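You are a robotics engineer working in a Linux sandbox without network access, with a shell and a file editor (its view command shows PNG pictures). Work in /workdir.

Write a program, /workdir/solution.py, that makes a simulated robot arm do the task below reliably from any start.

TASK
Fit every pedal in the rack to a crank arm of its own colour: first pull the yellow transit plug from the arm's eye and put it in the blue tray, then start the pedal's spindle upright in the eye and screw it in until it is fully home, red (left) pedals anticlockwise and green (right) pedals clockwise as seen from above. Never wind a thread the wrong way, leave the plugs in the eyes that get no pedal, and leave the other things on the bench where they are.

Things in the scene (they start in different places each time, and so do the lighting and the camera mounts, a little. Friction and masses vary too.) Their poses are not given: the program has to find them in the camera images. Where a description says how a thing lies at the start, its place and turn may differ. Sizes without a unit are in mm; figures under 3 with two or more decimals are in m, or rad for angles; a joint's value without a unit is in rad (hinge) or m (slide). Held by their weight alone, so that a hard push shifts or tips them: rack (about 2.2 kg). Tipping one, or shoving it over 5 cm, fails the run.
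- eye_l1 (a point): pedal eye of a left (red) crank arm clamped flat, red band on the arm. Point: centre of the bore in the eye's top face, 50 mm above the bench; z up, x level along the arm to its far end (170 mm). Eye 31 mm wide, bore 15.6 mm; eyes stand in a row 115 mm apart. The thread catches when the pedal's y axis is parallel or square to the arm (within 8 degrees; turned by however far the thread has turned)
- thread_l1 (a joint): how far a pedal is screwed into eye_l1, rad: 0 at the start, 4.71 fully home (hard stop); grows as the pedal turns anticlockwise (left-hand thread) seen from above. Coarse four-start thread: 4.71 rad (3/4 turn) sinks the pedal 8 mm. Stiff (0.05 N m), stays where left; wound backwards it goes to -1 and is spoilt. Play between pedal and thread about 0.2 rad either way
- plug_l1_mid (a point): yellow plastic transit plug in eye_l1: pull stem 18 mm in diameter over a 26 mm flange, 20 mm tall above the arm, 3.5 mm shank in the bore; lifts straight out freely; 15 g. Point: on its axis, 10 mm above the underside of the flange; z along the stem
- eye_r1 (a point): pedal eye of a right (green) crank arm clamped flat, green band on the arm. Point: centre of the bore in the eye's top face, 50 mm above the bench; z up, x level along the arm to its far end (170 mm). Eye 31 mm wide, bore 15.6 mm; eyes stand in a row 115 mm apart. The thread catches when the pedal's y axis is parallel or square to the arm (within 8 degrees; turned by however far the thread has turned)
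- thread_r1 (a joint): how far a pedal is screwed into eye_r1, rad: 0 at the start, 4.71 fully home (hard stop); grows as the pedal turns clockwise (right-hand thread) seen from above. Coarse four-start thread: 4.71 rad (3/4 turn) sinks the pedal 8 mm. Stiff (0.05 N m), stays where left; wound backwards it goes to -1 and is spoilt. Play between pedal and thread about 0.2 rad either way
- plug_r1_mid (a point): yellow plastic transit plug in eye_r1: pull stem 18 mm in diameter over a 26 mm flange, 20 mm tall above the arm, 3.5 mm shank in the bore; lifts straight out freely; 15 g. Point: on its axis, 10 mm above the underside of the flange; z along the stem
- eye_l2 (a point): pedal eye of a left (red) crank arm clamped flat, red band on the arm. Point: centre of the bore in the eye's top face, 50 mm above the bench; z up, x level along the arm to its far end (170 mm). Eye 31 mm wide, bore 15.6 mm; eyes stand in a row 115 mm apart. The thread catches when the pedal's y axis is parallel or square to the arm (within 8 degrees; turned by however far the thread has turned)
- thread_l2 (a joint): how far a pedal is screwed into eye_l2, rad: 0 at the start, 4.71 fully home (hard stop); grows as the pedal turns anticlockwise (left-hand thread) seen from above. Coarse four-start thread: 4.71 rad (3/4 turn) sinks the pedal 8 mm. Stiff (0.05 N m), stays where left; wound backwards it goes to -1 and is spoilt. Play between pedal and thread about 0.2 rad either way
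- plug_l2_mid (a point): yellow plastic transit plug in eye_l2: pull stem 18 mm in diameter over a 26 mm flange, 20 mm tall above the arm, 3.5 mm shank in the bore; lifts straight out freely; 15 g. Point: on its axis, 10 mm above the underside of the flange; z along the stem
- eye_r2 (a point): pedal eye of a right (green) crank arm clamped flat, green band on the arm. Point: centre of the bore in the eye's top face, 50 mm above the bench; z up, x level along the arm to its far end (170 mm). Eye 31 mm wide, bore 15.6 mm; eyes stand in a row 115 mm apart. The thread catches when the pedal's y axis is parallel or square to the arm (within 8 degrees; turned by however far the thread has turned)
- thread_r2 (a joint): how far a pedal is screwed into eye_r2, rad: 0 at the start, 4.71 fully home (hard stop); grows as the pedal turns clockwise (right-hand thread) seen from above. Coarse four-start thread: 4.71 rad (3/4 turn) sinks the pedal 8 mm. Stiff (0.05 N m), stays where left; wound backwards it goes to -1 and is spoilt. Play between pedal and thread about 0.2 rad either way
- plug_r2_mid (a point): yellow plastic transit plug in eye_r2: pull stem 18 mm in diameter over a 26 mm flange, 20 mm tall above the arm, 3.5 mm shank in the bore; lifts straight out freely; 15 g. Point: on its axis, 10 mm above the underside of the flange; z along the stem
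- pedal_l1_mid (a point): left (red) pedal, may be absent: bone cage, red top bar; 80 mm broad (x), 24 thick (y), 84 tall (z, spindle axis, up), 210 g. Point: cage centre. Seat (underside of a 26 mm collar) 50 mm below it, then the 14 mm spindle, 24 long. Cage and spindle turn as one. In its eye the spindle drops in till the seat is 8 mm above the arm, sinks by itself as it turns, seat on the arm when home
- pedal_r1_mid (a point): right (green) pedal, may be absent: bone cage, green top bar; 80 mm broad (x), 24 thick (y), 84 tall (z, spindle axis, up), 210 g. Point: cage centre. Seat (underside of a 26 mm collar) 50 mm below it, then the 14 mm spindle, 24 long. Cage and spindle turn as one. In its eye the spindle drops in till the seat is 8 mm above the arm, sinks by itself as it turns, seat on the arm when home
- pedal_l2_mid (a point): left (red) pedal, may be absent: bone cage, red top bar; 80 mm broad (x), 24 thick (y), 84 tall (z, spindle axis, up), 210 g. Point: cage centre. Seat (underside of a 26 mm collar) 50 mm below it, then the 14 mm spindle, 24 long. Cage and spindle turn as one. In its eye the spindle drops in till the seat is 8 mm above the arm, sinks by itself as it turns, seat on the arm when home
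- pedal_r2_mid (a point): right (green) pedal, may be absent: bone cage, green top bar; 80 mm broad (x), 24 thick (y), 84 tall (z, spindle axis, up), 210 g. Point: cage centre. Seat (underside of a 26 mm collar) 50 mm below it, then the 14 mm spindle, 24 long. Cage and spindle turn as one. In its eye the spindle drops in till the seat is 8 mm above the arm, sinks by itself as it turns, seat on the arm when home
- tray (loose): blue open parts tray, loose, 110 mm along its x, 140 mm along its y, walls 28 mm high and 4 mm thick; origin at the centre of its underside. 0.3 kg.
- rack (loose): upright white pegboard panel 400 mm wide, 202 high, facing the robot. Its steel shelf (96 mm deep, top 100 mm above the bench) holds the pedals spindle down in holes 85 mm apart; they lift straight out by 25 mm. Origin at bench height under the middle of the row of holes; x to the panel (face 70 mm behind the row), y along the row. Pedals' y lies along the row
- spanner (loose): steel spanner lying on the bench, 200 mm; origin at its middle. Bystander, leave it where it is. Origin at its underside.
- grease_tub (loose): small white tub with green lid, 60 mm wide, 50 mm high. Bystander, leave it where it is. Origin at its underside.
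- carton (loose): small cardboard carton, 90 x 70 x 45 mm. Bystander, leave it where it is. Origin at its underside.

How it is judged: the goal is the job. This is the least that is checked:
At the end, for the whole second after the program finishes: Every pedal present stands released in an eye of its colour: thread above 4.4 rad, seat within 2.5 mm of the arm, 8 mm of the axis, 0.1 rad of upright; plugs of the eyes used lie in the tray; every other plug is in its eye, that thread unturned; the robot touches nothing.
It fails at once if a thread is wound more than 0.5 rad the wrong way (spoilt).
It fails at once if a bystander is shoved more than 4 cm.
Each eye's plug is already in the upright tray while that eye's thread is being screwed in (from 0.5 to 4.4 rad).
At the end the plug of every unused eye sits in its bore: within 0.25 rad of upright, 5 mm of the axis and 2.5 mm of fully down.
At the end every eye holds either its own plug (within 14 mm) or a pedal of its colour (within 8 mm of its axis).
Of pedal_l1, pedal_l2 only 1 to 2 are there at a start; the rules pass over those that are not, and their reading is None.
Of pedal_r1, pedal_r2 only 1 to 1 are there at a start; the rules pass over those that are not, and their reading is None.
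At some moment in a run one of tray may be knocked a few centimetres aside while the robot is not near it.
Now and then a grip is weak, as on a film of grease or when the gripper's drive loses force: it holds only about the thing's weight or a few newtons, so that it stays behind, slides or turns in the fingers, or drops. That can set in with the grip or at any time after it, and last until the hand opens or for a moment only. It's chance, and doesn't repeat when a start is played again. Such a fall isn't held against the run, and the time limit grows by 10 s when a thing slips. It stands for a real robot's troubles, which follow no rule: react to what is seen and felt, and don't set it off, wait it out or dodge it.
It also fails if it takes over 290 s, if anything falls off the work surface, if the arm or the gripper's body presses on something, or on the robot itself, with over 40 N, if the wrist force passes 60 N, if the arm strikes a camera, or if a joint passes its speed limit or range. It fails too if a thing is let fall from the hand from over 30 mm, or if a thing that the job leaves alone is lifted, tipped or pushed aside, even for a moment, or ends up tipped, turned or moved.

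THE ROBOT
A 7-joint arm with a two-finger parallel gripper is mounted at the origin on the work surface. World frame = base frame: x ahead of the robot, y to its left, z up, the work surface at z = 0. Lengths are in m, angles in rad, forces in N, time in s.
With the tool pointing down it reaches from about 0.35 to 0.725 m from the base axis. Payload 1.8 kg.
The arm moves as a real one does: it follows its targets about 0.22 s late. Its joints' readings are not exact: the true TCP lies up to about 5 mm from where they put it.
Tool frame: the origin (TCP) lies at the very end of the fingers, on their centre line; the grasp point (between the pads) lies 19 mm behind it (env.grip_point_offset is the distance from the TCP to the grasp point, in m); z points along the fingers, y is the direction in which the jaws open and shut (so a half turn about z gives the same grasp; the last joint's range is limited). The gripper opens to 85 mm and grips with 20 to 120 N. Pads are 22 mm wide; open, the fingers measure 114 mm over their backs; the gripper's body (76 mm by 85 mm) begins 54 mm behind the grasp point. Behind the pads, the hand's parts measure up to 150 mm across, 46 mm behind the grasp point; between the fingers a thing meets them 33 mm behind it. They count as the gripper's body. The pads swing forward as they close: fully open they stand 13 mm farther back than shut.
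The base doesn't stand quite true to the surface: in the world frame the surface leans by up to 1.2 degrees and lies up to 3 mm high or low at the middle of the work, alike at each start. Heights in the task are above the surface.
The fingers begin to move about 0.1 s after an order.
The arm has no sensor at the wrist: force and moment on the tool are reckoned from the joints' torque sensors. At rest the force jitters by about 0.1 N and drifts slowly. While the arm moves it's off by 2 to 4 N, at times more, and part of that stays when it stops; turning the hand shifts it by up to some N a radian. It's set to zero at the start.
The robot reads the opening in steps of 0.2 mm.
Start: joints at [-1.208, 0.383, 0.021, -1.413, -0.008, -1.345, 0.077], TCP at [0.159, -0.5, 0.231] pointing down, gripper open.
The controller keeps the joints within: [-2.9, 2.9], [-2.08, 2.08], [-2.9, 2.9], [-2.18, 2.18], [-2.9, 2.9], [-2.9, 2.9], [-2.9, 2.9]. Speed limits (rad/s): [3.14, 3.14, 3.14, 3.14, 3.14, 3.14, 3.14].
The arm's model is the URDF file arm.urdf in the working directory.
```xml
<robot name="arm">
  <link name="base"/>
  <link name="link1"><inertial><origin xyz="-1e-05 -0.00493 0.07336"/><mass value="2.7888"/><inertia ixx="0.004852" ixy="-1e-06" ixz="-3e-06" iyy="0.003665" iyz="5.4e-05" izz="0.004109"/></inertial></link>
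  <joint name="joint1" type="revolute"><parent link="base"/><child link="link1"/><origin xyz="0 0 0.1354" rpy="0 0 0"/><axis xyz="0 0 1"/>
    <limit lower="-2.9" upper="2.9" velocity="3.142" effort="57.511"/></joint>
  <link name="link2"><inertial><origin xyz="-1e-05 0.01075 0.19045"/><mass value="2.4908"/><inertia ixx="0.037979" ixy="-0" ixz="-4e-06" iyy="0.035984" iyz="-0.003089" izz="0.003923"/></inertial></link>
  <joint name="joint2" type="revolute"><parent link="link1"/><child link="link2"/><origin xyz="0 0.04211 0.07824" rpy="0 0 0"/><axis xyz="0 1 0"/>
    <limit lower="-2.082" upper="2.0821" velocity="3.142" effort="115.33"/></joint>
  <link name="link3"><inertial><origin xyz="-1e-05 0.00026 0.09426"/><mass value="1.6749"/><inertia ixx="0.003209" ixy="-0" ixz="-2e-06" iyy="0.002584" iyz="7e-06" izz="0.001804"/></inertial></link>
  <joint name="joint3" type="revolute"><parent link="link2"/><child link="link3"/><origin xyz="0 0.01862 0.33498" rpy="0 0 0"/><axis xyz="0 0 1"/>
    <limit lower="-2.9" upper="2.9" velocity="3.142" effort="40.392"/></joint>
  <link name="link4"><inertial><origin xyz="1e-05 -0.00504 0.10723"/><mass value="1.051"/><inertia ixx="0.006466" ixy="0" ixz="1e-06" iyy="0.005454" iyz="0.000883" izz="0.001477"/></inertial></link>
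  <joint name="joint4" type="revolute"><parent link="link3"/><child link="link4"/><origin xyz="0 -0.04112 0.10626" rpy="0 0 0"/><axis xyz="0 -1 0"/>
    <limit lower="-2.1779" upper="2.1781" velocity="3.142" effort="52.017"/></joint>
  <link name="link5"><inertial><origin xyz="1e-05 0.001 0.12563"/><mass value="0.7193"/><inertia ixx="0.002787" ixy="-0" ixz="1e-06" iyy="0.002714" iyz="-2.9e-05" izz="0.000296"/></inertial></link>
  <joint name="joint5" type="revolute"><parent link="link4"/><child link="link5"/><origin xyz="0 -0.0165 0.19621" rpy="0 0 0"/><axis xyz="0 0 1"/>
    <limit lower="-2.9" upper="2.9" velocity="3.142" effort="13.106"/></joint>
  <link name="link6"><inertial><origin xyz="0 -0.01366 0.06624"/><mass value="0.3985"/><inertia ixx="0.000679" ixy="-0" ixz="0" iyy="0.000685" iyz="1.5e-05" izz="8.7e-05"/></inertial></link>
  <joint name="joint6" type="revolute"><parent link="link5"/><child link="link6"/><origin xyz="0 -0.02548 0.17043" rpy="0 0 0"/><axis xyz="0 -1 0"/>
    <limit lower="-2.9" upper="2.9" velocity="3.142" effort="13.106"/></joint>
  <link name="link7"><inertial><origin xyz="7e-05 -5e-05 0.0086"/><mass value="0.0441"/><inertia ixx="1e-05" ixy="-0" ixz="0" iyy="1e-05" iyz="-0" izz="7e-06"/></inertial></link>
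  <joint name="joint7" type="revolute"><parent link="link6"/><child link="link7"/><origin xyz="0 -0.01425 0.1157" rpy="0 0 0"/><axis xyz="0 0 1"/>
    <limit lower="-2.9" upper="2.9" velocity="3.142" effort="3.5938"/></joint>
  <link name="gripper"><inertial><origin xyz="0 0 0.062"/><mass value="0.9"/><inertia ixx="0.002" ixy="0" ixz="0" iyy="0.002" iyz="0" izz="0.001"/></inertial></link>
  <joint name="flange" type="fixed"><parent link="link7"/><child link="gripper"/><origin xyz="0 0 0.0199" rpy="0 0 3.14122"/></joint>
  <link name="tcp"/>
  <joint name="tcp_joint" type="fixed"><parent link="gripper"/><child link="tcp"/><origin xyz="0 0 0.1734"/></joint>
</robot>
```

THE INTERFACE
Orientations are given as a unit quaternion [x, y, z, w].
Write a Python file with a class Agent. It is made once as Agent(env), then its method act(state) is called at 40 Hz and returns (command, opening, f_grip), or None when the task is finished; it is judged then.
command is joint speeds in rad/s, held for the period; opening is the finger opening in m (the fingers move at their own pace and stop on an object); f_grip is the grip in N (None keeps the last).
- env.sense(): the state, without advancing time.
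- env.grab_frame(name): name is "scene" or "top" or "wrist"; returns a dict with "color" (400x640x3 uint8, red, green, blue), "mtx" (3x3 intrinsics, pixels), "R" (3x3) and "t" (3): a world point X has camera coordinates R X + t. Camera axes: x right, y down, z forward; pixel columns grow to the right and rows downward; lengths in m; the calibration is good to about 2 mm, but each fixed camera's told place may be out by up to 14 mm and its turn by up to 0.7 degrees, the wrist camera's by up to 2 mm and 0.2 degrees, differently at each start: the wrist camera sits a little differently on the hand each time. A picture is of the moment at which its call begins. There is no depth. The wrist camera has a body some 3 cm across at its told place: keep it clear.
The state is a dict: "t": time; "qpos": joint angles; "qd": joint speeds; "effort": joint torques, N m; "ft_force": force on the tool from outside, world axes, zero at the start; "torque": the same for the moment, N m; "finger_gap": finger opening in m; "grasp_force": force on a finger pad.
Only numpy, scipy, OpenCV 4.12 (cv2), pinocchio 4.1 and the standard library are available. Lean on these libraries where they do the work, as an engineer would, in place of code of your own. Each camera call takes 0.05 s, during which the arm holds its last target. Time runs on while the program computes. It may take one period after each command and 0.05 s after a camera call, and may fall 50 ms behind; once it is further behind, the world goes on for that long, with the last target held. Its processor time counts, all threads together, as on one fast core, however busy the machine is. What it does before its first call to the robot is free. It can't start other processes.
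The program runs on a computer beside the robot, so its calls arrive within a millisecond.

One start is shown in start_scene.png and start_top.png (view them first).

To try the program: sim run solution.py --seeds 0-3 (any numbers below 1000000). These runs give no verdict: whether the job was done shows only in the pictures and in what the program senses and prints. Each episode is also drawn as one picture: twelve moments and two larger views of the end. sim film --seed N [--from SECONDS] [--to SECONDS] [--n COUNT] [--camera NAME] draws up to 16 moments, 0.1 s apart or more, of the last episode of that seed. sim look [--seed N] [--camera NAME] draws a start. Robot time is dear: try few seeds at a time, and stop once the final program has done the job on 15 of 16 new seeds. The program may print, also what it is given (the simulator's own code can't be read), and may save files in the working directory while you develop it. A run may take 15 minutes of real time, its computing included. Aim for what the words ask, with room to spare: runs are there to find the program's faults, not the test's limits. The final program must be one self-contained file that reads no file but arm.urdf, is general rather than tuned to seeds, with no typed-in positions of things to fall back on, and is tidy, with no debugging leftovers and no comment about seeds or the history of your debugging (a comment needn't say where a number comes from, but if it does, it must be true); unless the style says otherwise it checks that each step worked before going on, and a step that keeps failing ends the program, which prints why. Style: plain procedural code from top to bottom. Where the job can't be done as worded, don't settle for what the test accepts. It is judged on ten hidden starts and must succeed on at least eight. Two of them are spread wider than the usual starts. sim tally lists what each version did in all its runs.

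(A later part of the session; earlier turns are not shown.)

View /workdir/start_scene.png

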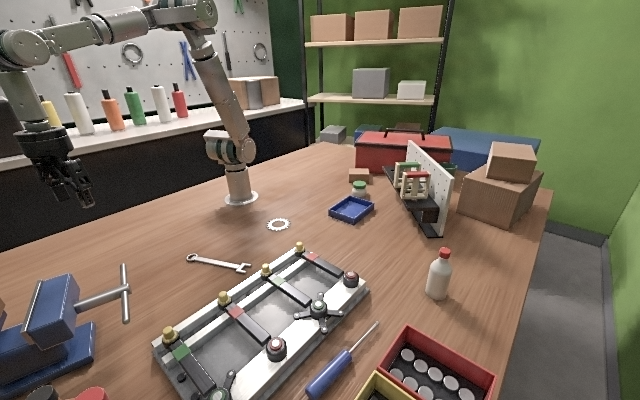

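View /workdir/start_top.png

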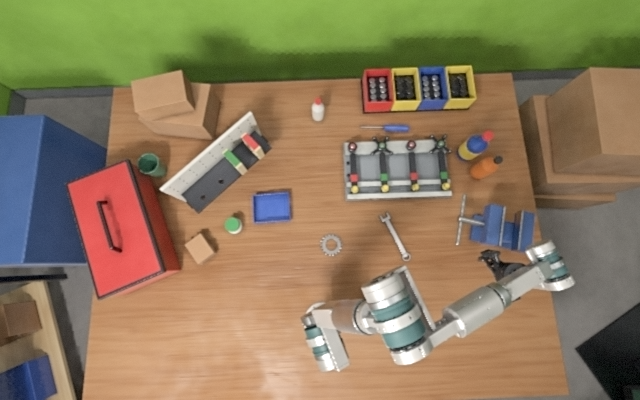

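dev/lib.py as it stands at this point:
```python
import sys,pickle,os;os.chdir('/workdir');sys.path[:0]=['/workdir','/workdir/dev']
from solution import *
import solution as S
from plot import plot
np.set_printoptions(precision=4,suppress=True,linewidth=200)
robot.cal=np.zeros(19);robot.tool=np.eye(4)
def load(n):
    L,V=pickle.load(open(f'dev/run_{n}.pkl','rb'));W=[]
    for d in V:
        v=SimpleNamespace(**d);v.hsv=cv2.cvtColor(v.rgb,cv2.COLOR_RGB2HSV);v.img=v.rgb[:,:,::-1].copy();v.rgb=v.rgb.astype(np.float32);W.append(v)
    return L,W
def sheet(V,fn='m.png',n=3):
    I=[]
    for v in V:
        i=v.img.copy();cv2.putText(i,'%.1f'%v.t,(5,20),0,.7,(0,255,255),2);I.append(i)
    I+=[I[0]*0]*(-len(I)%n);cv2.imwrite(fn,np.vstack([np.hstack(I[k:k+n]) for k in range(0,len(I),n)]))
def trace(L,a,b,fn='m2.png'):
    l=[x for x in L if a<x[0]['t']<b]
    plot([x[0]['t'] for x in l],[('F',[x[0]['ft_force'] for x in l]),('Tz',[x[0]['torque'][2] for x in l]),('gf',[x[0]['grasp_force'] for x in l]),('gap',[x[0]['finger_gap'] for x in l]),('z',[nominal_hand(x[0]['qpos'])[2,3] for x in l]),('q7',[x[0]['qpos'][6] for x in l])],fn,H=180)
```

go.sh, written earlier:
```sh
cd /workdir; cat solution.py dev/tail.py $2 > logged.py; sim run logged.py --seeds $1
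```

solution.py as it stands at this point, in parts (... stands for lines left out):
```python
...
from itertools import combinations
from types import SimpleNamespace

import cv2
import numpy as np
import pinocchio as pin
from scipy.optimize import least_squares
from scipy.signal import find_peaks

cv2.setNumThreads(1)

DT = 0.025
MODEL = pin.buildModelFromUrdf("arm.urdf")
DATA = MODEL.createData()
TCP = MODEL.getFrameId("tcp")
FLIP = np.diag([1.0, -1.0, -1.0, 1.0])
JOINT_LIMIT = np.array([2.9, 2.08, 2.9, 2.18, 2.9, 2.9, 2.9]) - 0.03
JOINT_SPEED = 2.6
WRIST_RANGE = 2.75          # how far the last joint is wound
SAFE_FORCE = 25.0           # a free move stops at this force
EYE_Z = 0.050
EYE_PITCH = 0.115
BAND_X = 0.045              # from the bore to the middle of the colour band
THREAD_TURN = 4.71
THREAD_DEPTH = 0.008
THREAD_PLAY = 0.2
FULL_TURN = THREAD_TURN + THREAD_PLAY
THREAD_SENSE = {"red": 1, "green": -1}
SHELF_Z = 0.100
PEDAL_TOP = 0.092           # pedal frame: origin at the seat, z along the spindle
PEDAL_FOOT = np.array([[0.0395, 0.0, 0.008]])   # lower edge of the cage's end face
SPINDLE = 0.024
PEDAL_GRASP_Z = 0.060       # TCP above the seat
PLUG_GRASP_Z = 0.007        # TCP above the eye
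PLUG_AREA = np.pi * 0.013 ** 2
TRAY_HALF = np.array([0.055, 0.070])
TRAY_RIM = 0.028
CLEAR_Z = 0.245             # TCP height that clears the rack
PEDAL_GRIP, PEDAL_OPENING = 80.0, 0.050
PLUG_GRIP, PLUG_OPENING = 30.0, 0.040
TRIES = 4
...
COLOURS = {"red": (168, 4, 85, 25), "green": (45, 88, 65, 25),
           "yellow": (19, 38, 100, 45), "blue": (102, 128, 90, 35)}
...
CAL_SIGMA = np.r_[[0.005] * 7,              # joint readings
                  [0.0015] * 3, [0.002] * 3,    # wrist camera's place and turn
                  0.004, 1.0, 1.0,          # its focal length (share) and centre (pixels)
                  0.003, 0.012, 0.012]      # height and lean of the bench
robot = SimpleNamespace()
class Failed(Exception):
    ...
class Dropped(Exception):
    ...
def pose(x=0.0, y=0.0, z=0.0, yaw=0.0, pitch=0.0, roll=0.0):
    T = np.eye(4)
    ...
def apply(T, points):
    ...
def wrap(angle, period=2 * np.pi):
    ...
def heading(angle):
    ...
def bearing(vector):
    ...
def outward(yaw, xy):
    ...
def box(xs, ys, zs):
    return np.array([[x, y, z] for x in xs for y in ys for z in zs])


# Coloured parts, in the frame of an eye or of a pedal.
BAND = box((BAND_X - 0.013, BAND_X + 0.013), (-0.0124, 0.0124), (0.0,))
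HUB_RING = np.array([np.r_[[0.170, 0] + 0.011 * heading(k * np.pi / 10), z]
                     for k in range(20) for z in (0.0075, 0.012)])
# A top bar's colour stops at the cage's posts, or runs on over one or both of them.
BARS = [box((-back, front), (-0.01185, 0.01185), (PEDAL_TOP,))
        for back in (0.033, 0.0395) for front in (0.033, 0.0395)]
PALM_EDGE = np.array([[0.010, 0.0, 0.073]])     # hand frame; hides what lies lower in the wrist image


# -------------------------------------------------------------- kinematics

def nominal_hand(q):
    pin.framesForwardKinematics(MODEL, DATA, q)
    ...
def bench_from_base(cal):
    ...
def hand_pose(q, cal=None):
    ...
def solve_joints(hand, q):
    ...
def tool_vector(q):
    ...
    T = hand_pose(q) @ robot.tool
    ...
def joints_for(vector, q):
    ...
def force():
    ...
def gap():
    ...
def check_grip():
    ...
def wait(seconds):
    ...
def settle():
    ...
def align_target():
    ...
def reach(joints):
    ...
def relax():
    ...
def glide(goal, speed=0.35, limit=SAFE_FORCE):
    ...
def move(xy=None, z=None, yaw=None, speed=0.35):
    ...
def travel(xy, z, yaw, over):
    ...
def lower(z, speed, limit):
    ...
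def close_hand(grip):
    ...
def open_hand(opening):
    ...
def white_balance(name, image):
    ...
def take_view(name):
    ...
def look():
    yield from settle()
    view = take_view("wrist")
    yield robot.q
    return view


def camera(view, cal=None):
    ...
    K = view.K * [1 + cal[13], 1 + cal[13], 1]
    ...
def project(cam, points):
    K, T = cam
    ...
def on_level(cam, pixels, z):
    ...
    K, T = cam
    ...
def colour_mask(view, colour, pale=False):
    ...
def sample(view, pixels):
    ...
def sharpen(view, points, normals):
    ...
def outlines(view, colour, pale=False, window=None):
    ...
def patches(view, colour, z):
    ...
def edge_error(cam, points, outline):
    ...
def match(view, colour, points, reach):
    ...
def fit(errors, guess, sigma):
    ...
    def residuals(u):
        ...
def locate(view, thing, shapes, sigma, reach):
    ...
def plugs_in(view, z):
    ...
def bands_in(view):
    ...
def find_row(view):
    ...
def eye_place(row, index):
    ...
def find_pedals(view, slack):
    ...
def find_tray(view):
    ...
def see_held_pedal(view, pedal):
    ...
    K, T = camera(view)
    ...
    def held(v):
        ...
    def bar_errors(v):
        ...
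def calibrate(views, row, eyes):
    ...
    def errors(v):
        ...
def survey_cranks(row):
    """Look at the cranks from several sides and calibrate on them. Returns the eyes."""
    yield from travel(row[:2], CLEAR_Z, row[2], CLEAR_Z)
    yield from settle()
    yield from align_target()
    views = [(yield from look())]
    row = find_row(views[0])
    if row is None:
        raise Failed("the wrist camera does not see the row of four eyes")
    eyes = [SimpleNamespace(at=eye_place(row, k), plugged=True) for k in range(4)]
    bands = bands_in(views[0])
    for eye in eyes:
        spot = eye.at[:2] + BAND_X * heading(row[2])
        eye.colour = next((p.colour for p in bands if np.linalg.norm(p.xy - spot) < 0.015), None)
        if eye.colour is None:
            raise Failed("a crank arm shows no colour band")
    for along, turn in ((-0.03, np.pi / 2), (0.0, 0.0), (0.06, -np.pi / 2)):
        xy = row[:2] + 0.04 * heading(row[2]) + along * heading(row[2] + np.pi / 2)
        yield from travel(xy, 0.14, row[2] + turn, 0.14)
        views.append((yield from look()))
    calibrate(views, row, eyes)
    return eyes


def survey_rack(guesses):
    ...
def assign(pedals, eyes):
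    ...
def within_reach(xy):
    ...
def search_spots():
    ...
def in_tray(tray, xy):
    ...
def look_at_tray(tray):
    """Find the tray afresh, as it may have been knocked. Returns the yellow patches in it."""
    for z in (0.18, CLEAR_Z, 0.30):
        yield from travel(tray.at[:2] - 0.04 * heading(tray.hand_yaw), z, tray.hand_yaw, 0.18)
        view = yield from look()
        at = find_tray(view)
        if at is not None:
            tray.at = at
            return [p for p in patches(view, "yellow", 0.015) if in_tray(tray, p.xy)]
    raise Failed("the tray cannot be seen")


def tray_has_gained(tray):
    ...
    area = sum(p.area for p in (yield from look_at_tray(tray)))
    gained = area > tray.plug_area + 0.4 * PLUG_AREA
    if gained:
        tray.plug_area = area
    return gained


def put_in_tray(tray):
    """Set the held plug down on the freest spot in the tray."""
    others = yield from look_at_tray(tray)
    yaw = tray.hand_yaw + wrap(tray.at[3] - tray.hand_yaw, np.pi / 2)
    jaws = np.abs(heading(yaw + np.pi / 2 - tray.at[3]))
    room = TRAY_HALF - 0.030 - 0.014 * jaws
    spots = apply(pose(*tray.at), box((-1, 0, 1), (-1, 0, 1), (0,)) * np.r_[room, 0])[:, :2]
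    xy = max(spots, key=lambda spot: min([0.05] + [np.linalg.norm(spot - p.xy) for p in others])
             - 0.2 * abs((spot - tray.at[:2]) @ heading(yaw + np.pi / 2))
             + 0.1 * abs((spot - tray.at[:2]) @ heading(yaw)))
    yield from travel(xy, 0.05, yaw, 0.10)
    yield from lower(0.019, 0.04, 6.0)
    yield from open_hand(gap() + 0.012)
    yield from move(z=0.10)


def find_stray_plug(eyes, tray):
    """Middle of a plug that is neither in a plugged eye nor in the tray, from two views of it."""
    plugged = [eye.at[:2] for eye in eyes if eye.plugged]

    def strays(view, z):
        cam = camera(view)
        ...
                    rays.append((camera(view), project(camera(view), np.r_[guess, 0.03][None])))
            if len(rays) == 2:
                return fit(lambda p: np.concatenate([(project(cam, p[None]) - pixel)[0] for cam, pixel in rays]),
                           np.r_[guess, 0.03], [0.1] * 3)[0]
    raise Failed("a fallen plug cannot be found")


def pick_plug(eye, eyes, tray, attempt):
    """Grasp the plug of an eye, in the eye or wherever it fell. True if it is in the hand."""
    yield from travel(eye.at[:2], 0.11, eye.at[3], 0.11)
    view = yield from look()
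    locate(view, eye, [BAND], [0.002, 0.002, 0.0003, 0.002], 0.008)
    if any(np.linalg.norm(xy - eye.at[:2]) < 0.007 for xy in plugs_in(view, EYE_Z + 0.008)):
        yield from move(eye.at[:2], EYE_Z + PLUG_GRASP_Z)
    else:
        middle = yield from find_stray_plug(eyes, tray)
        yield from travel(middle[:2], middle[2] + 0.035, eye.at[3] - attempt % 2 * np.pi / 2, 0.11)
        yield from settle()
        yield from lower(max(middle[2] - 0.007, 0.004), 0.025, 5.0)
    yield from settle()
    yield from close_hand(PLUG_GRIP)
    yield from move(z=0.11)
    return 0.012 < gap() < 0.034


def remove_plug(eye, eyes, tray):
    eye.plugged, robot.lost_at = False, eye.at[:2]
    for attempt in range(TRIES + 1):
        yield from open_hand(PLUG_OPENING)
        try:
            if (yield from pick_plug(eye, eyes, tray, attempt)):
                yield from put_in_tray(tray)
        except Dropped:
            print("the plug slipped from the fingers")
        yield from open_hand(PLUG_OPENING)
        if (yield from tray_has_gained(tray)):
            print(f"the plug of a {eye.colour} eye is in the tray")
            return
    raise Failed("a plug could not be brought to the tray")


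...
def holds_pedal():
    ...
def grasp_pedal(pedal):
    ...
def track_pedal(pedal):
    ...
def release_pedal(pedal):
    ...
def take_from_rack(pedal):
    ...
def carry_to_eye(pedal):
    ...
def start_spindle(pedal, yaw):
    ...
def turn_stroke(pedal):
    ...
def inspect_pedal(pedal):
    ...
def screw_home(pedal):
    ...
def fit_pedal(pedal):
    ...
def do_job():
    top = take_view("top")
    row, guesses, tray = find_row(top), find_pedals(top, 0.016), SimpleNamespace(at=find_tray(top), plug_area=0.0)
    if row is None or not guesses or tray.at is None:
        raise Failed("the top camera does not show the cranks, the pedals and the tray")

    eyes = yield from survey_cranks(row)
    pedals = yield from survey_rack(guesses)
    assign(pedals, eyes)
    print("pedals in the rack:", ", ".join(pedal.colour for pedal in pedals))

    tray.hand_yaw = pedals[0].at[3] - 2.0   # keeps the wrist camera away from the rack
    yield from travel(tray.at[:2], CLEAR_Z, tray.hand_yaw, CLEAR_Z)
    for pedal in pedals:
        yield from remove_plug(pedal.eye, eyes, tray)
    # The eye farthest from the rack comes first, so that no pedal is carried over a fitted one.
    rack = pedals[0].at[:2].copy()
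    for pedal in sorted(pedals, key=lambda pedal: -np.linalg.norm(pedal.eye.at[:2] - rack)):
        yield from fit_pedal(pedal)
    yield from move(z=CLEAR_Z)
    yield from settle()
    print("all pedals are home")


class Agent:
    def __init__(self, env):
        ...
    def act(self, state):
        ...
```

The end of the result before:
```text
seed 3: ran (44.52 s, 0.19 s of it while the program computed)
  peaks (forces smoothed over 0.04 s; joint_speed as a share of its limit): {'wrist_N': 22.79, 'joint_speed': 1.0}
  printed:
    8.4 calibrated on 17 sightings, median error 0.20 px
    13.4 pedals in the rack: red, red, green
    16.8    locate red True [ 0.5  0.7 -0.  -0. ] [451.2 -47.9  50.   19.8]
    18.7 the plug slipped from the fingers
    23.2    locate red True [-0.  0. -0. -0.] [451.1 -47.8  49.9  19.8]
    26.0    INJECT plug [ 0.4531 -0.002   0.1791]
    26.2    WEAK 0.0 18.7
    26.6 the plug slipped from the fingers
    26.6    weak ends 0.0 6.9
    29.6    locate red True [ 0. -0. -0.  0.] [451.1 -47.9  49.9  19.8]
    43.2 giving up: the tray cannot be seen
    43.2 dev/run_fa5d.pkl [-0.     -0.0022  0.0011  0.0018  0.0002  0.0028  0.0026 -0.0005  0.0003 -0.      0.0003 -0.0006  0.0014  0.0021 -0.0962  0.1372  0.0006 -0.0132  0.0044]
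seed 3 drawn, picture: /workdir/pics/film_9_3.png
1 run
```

```bash
cd /workdir; python3 -c "
import sys;sys.path.append('dev');from lib import *
L,V=load('fa5d');trace(L,16,43);sheet(V[8:])
print([(round(v.t,1)) for v in V])"
```

View /workdir/m2.png

View /workdir/m.png

```text
[0.0, 2.8, 4.7, 6.5, 8.3, 11.2, 12.3, 13.4, 16.8, 21.3, 23.2, 27.7, 29.6, 31.6, 33.1, 34.2, 41.0, 42.1, 43.1]
```

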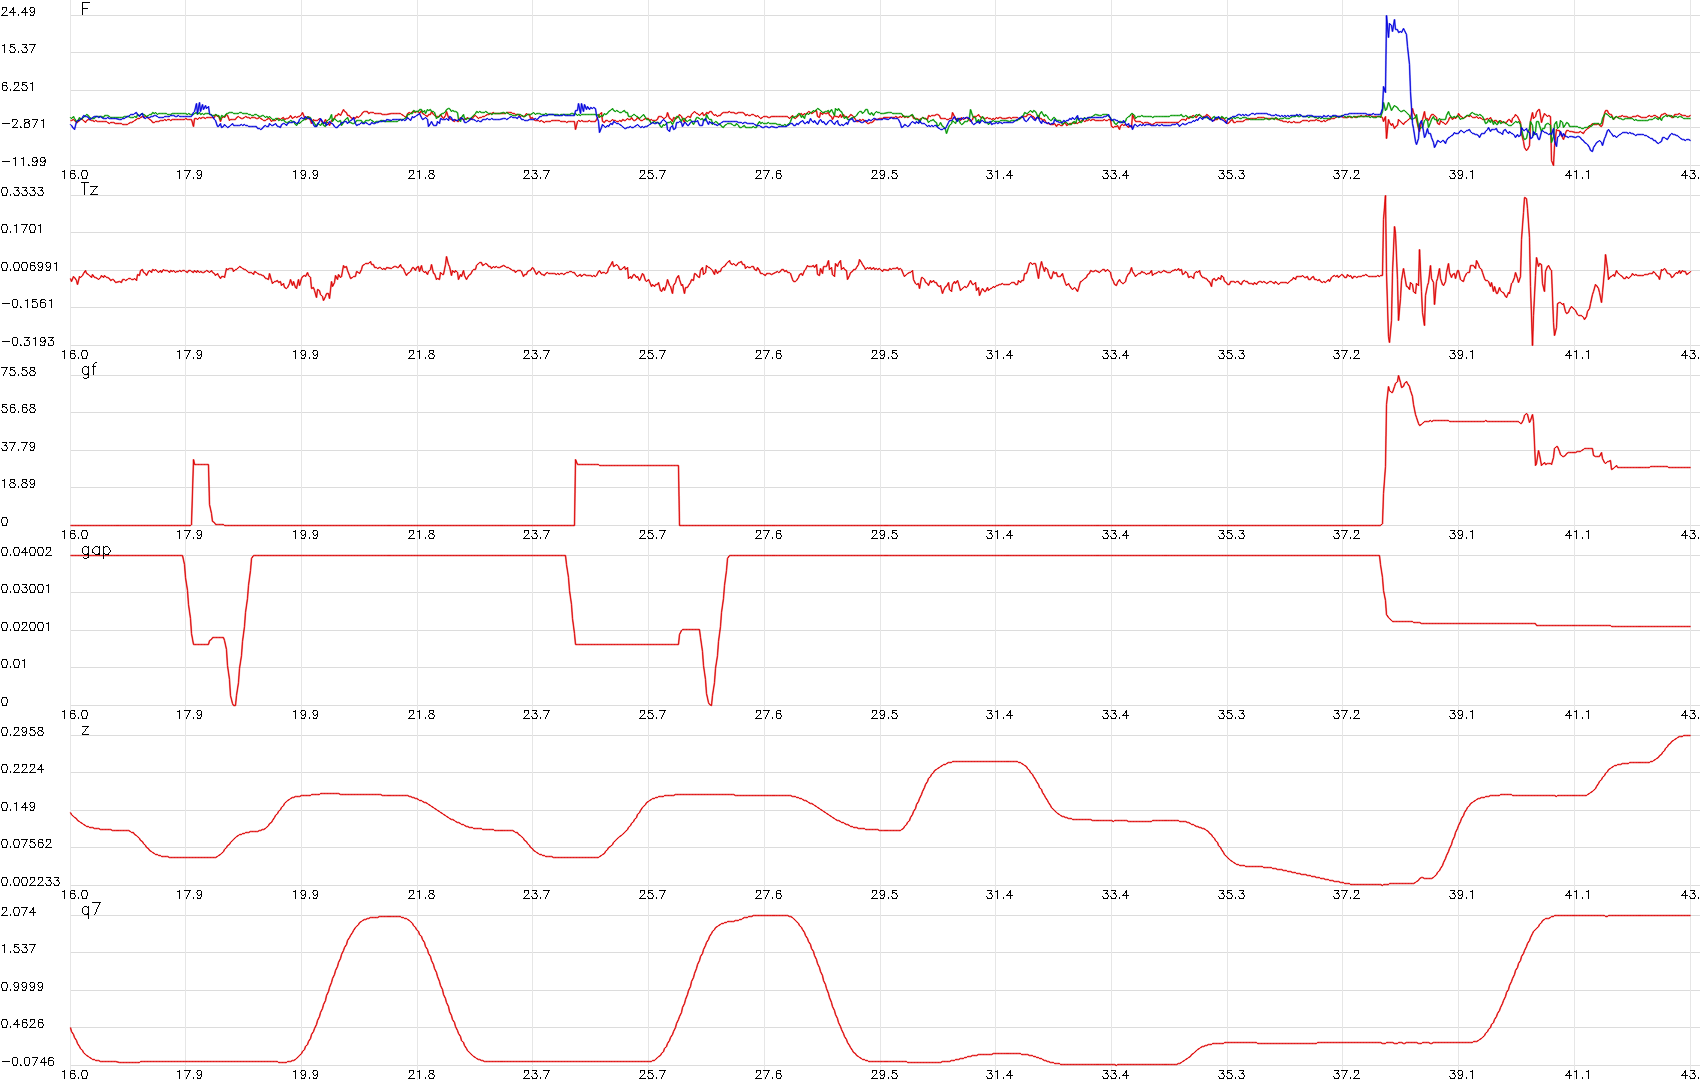

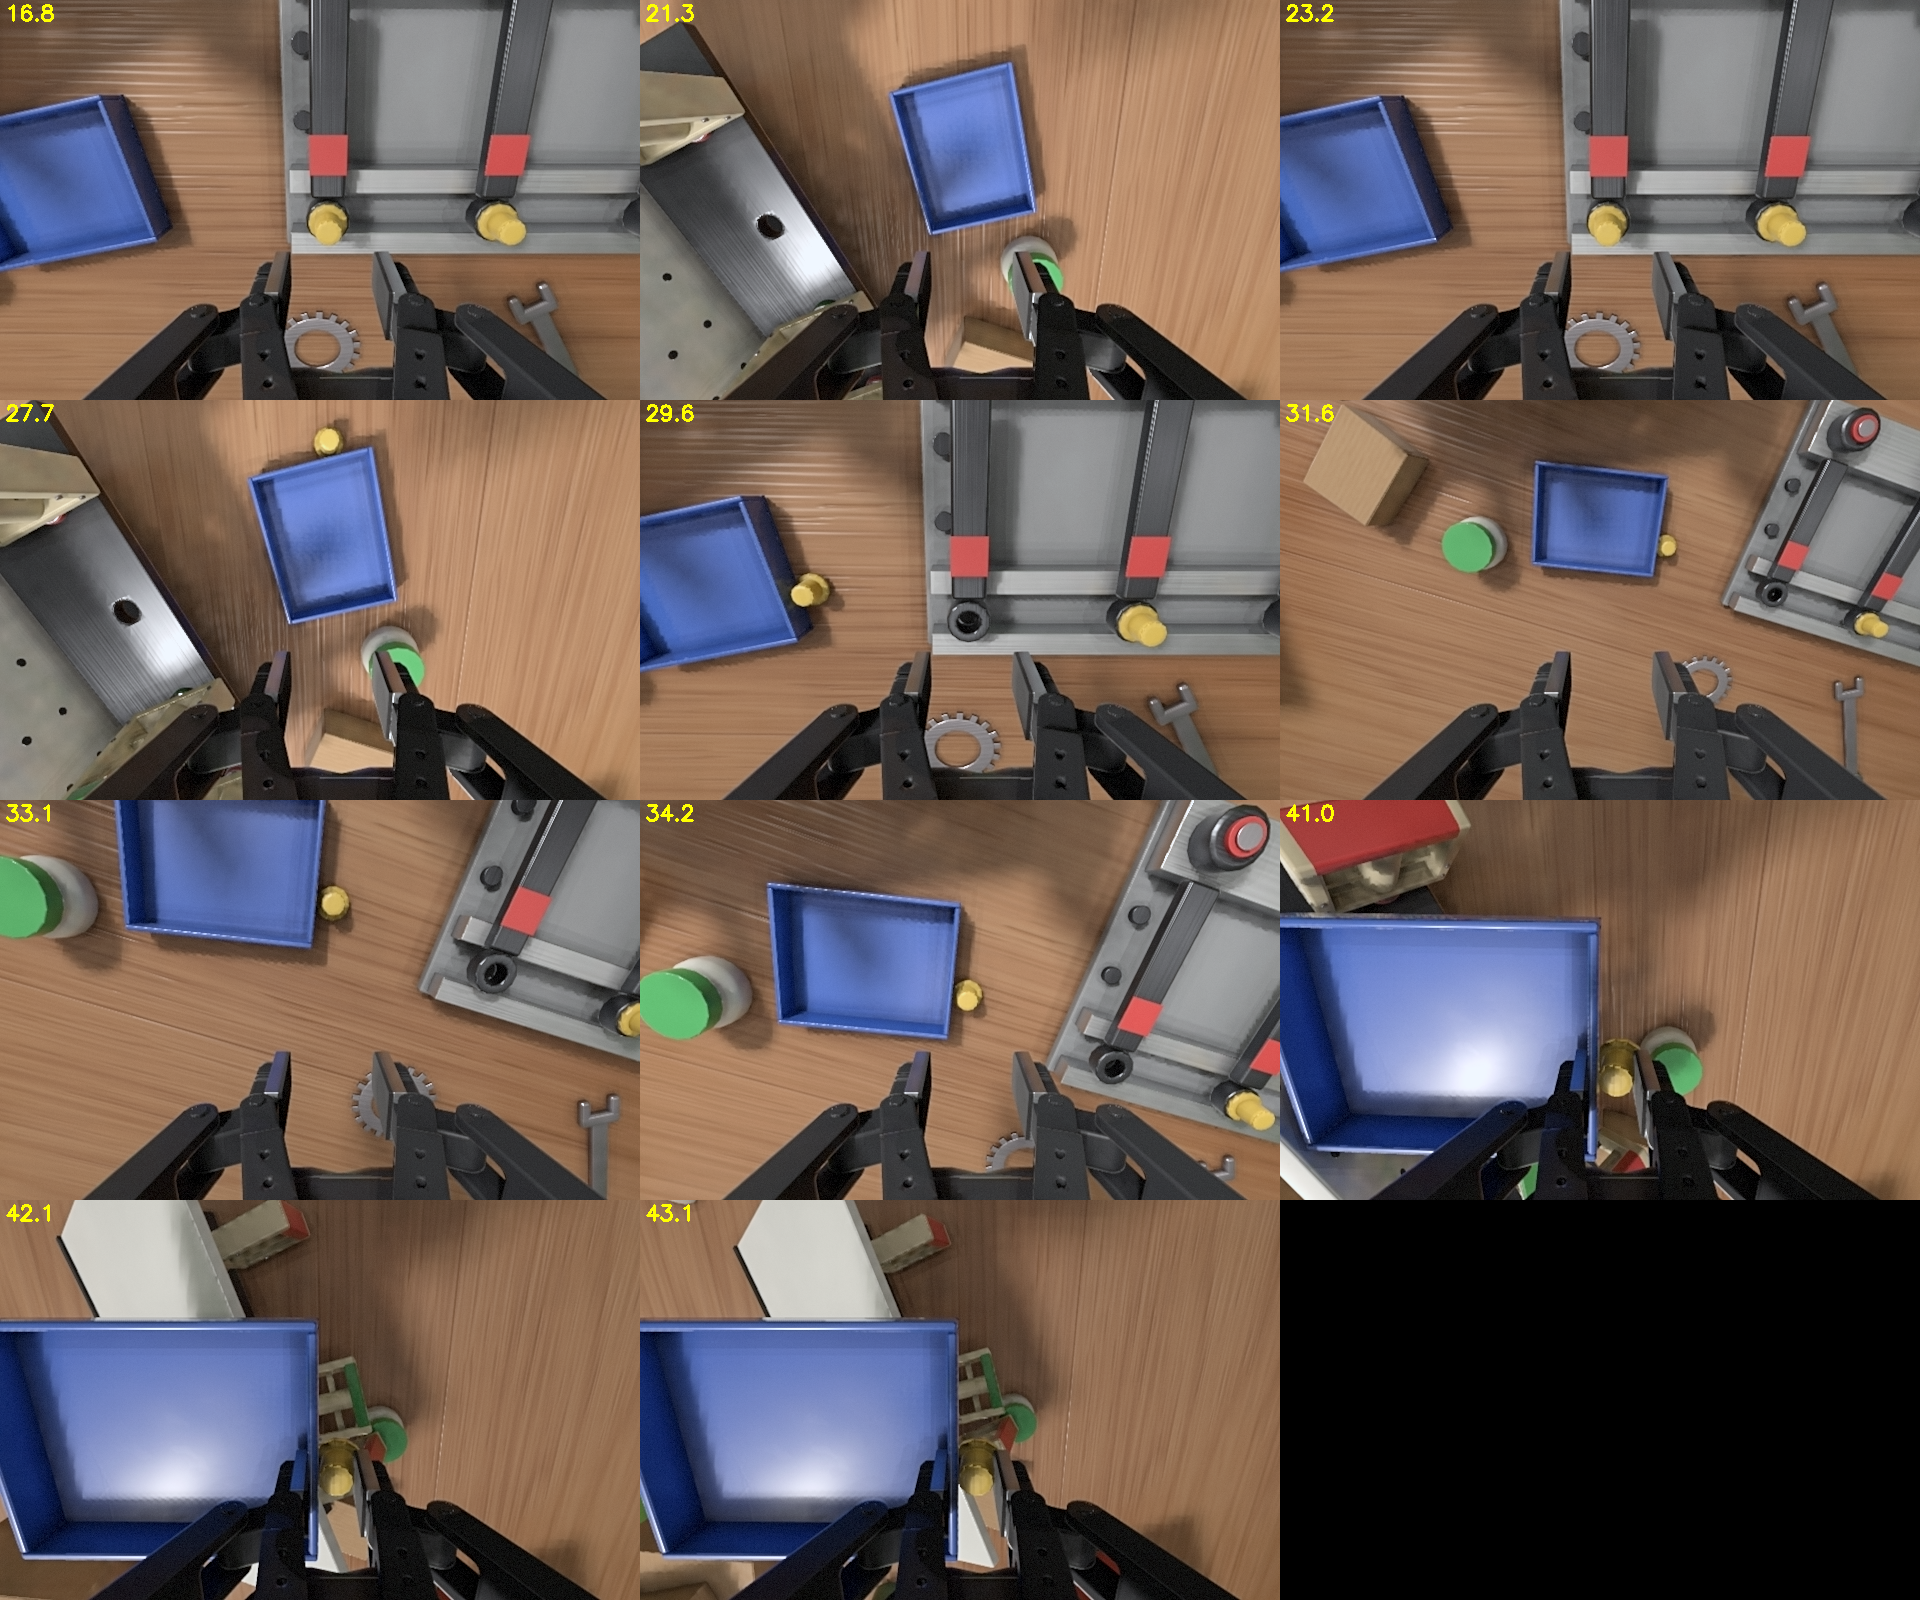

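```bash
cd /workdir; python3 - <<'E'
exec(open('/workdir/dev/ed.py').read())
rep('''    for z in (0.18, CLEAR_Z, 0.30):
        yield from travel(tray.at[:2] - 0.04 * heading(tray.hand_yaw), z, tray.hand_yaw, 0.18)''','''    for z in (0.215, 0.26, 0.31):
        yield from travel(tray.at[:2] - 0.04 * heading(tray.hand_yaw), z, tray.hand_yaw, 0.215)''')
between("def put_in_tray","    yield from lower(0.019",'''def put_in_tray(tray):
    """Set the held plug down where the hand is clearest of the walls, the other plugs and the rack."""
    others = yield from look_at_tray(tray)
    to_tray, to_rack = np.linalg.inv(pose(*tray.at)), np.linalg.inv(pose(*tray.rack))

    def clearance(place):
        hand = pose(*place)
        walls = (TRAY_HALF - 0.004 - np.abs(apply(to_tray @ hand, FINGERS)[:, :2])).min()
        rack = -0.042 - apply(to_rack @ hand, HAND)[:, 0].max()
        plugs = [np.linalg.norm(apply(hand, FINGERS)[:, :2] - p.xy, axis=1).min() - 0.015 for p in others]
        return -np.sum(np.exp(-np.r_[walls, 0.4 * rack, plugs] / 0.004))

    spots = apply(pose(*tray.at), box(np.linspace(-0.03, 0.03, 5), np.linspace(-0.04, 0.04, 7), (0.0,)))
    yaws = [tray.hand_yaw + turn for turn in (-0.4, 0.0, 0.4)]
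    x, y, _, yaw = max((np.r_[spot, yaw] for spot in spots for yaw in yaws), key=clearance)
    yield from travel((x, y), 0.05, yaw, 0.20)
''')
rep('''PALM_EDGE =''','''
# Hand frame: the fingers round a plug, and the parts above them that stand out farthest.
FINGERS = box((-0.012, 0.012), (-0.031, -0.01, 0.01, 0.031), (0.0,))
HAND = np.r_[box((-0.02, 0.02), (-0.07, 0.07), (0.065,)), box((-0.04, 0.04), (-0.043, 0.043), (0.073,)),
             [[0.10, 0.0, 0.144]]]
PALM_EDGE =''')
rep("# hand frame; hides what","# hides what")
rep('''def pick_plug(''','''def stray_grasps(middle, eyes, tray):
    """Hand places (x, y, z, yaw) for a fallen plug, those clearest of the tray and the cranks first."""
    steps = np.linspace(-1, 1, 40)
    walls = np.r_[box((-1, 1), steps, (0,)), box(steps, (-1, 1), (0,))] * np.r_[TRAY_HALF, 0]
    arm = box(0.085 + 0.1 * steps, (-0.014, 0.0, 0.014), (0.0,))
    obstacles = np.concatenate([apply(pose(*tray.at), walls)] + [apply(pose(*eye.at), arm) for eye in eyes])

    def clearance(place):
        fingers = apply(pose(*place), FINGERS * [1, 1.15, 1])
        return min(0.012, cdist(fingers[:, :2], obstacles[:, :2]).min()) - 0.3 * np.linalg.norm(place[:2] - middle[:2])

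    places = [np.r_[middle[:2] + shift * heading(yaw), max(middle[2] - 0.007, 0.006), yaw]
              for yaw in eyes[0].at[3] - np.arange(12) * np.pi / 12 + 0.25 * np.pi for shift in (0.0, -0.005, 0.005)]
    return sorted(places, key=clearance, reverse=True)


def pick_plug(''')
rep("def pick_plug(eye, eyes, tray, attempt):","def pick_plug(eye, eyes, tray, tried):")
between("        yield from travel(middle[:2], middle[2] + 0.035","    yield from settle()\n    yield from close_hand(PLUG",'''        grasps = stray_grasps(middle, eyes, tray)
        place = next((g for g in grasps if all(abs(wrap(g[3] - yaw, np.pi)) > 0.2 for yaw in tried)), grasps[0])
        tried.append(place[3])
        yield from travel(place[:2], middle[2] + 0.04, place[3], 0.11)
        yield from settle()
        if (yield from lower(place[2], 0.025, 5.0)):
            if tool_vector(robot.q)[2] > middle[2] + 0.003:
                return False
            yield from move(z=tool_vector(robot.q)[2] + 0.004)
''')
rep('''    for attempt in range(TRIES + 1):
''','''    tried = []
    for _ in range(TRIES + 1):
''')
rep("pick_plug(eye, eyes, tray, attempt)","pick_plug(eye, eyes, tray, tried)")
rep("from scipy.signal import find_peaks\n","from scipy.signal import find_peaks\nfrom scipy.spatial.distance import cdist\n")
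between("    tray.hand_yaw = ","    yield from travel(tray.at",'''    tray.rack = pedals[0].at.copy()
    tray.hand_yaw = max(tray.rack[3] - 2.3, bearing(tray.at) - 2.1)   # turns the wrist camera away from the rack
''')
rep('''    rack = pedals[0].at[:2].copy()
''','')
rep("pedal.eye.at[:2] - rack)","pedal.eye.at[:2] - tray.rack[:2])")
rep('''    yield from travel(tray.at[:2], CLEAR_Z, tray.hand_yaw, CLEAR_Z)
''','''    yield from travel(tray.at[:2], CLEAR_Z, row[2], CLEAR_Z)
''')
save()
E
bash dev/go.sh 3 dev/d1.py
```

```text
seed 3: ran (85.45 s, 0.25 s of it while the program computed)
  peaks (forces smoothed over 0.04 s; joint_speed as a share of its limit): {'wrist_N': 3.94, 'joint_speed': 0.77}
  printed:
    8.4 calibrated on 17 sightings, median error 0.20 px
    13.5 pedals in the rack: red, red, green
    16.0    locate red True [ 0.5  0.7 -0.  -0.1] [451.1 -47.9  50.   19.8]
    18.9    INJECT plug [ 0.4546 -0.0045  0.2148]
    19.1    WEAK 0.0 18.7
    19.5 the plug slipped from the fingers
    19.5    weak ends 0.0 6.9
    23.1    locate red True [-0.   0.  -0.  -0.1] [451.1 -47.8  49.9  19.7]
    39.8 the plug of a red eye is in the tray
    42.1    locate red True [ 0.3  0.1 -0.1  0. ] [ 453.2 -163.4   49.9   19.8]
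    51.7 the plug of a red eye is in the tray
    54.3    locate green True [-0.1 -0.4 -0.1  0.1] [ 455.1 -278.9   49.9   19.9]
    64.1 the plug of a green eye is in the tray
    66.8    locate green True [-1.1  1.2 -1.1 -6.5] [575.7 279.4  98.9 424.2]
    69.5    held (array([ -1.7,  -0.3, -57.8,   0. ,   1.3,   0.3]), 'seat', array([573.9, 279.5, 139.2]))
    70.8    INJECT pedal [0.4663 0.1025 0.1978]
    70.9    WEAK 0.0 25.4
    71.3    weak ends 0.0 13.6
    84.1 giving up: the pedal was dropped
    84.1 dev/run_fa5d.pkl [-0.     -0.0022  0.0011  0.0018  0.0002  0.0028  0.0026 -0.0005  0.0003 -0.      0.0003 -0.0006  0.0014  0.0021 -0.0962  0.1372  0.0006 -0.0132  0.0044]
seed 3 drawn, picture: /workdir/pics/film_10_3.png
1 run
```

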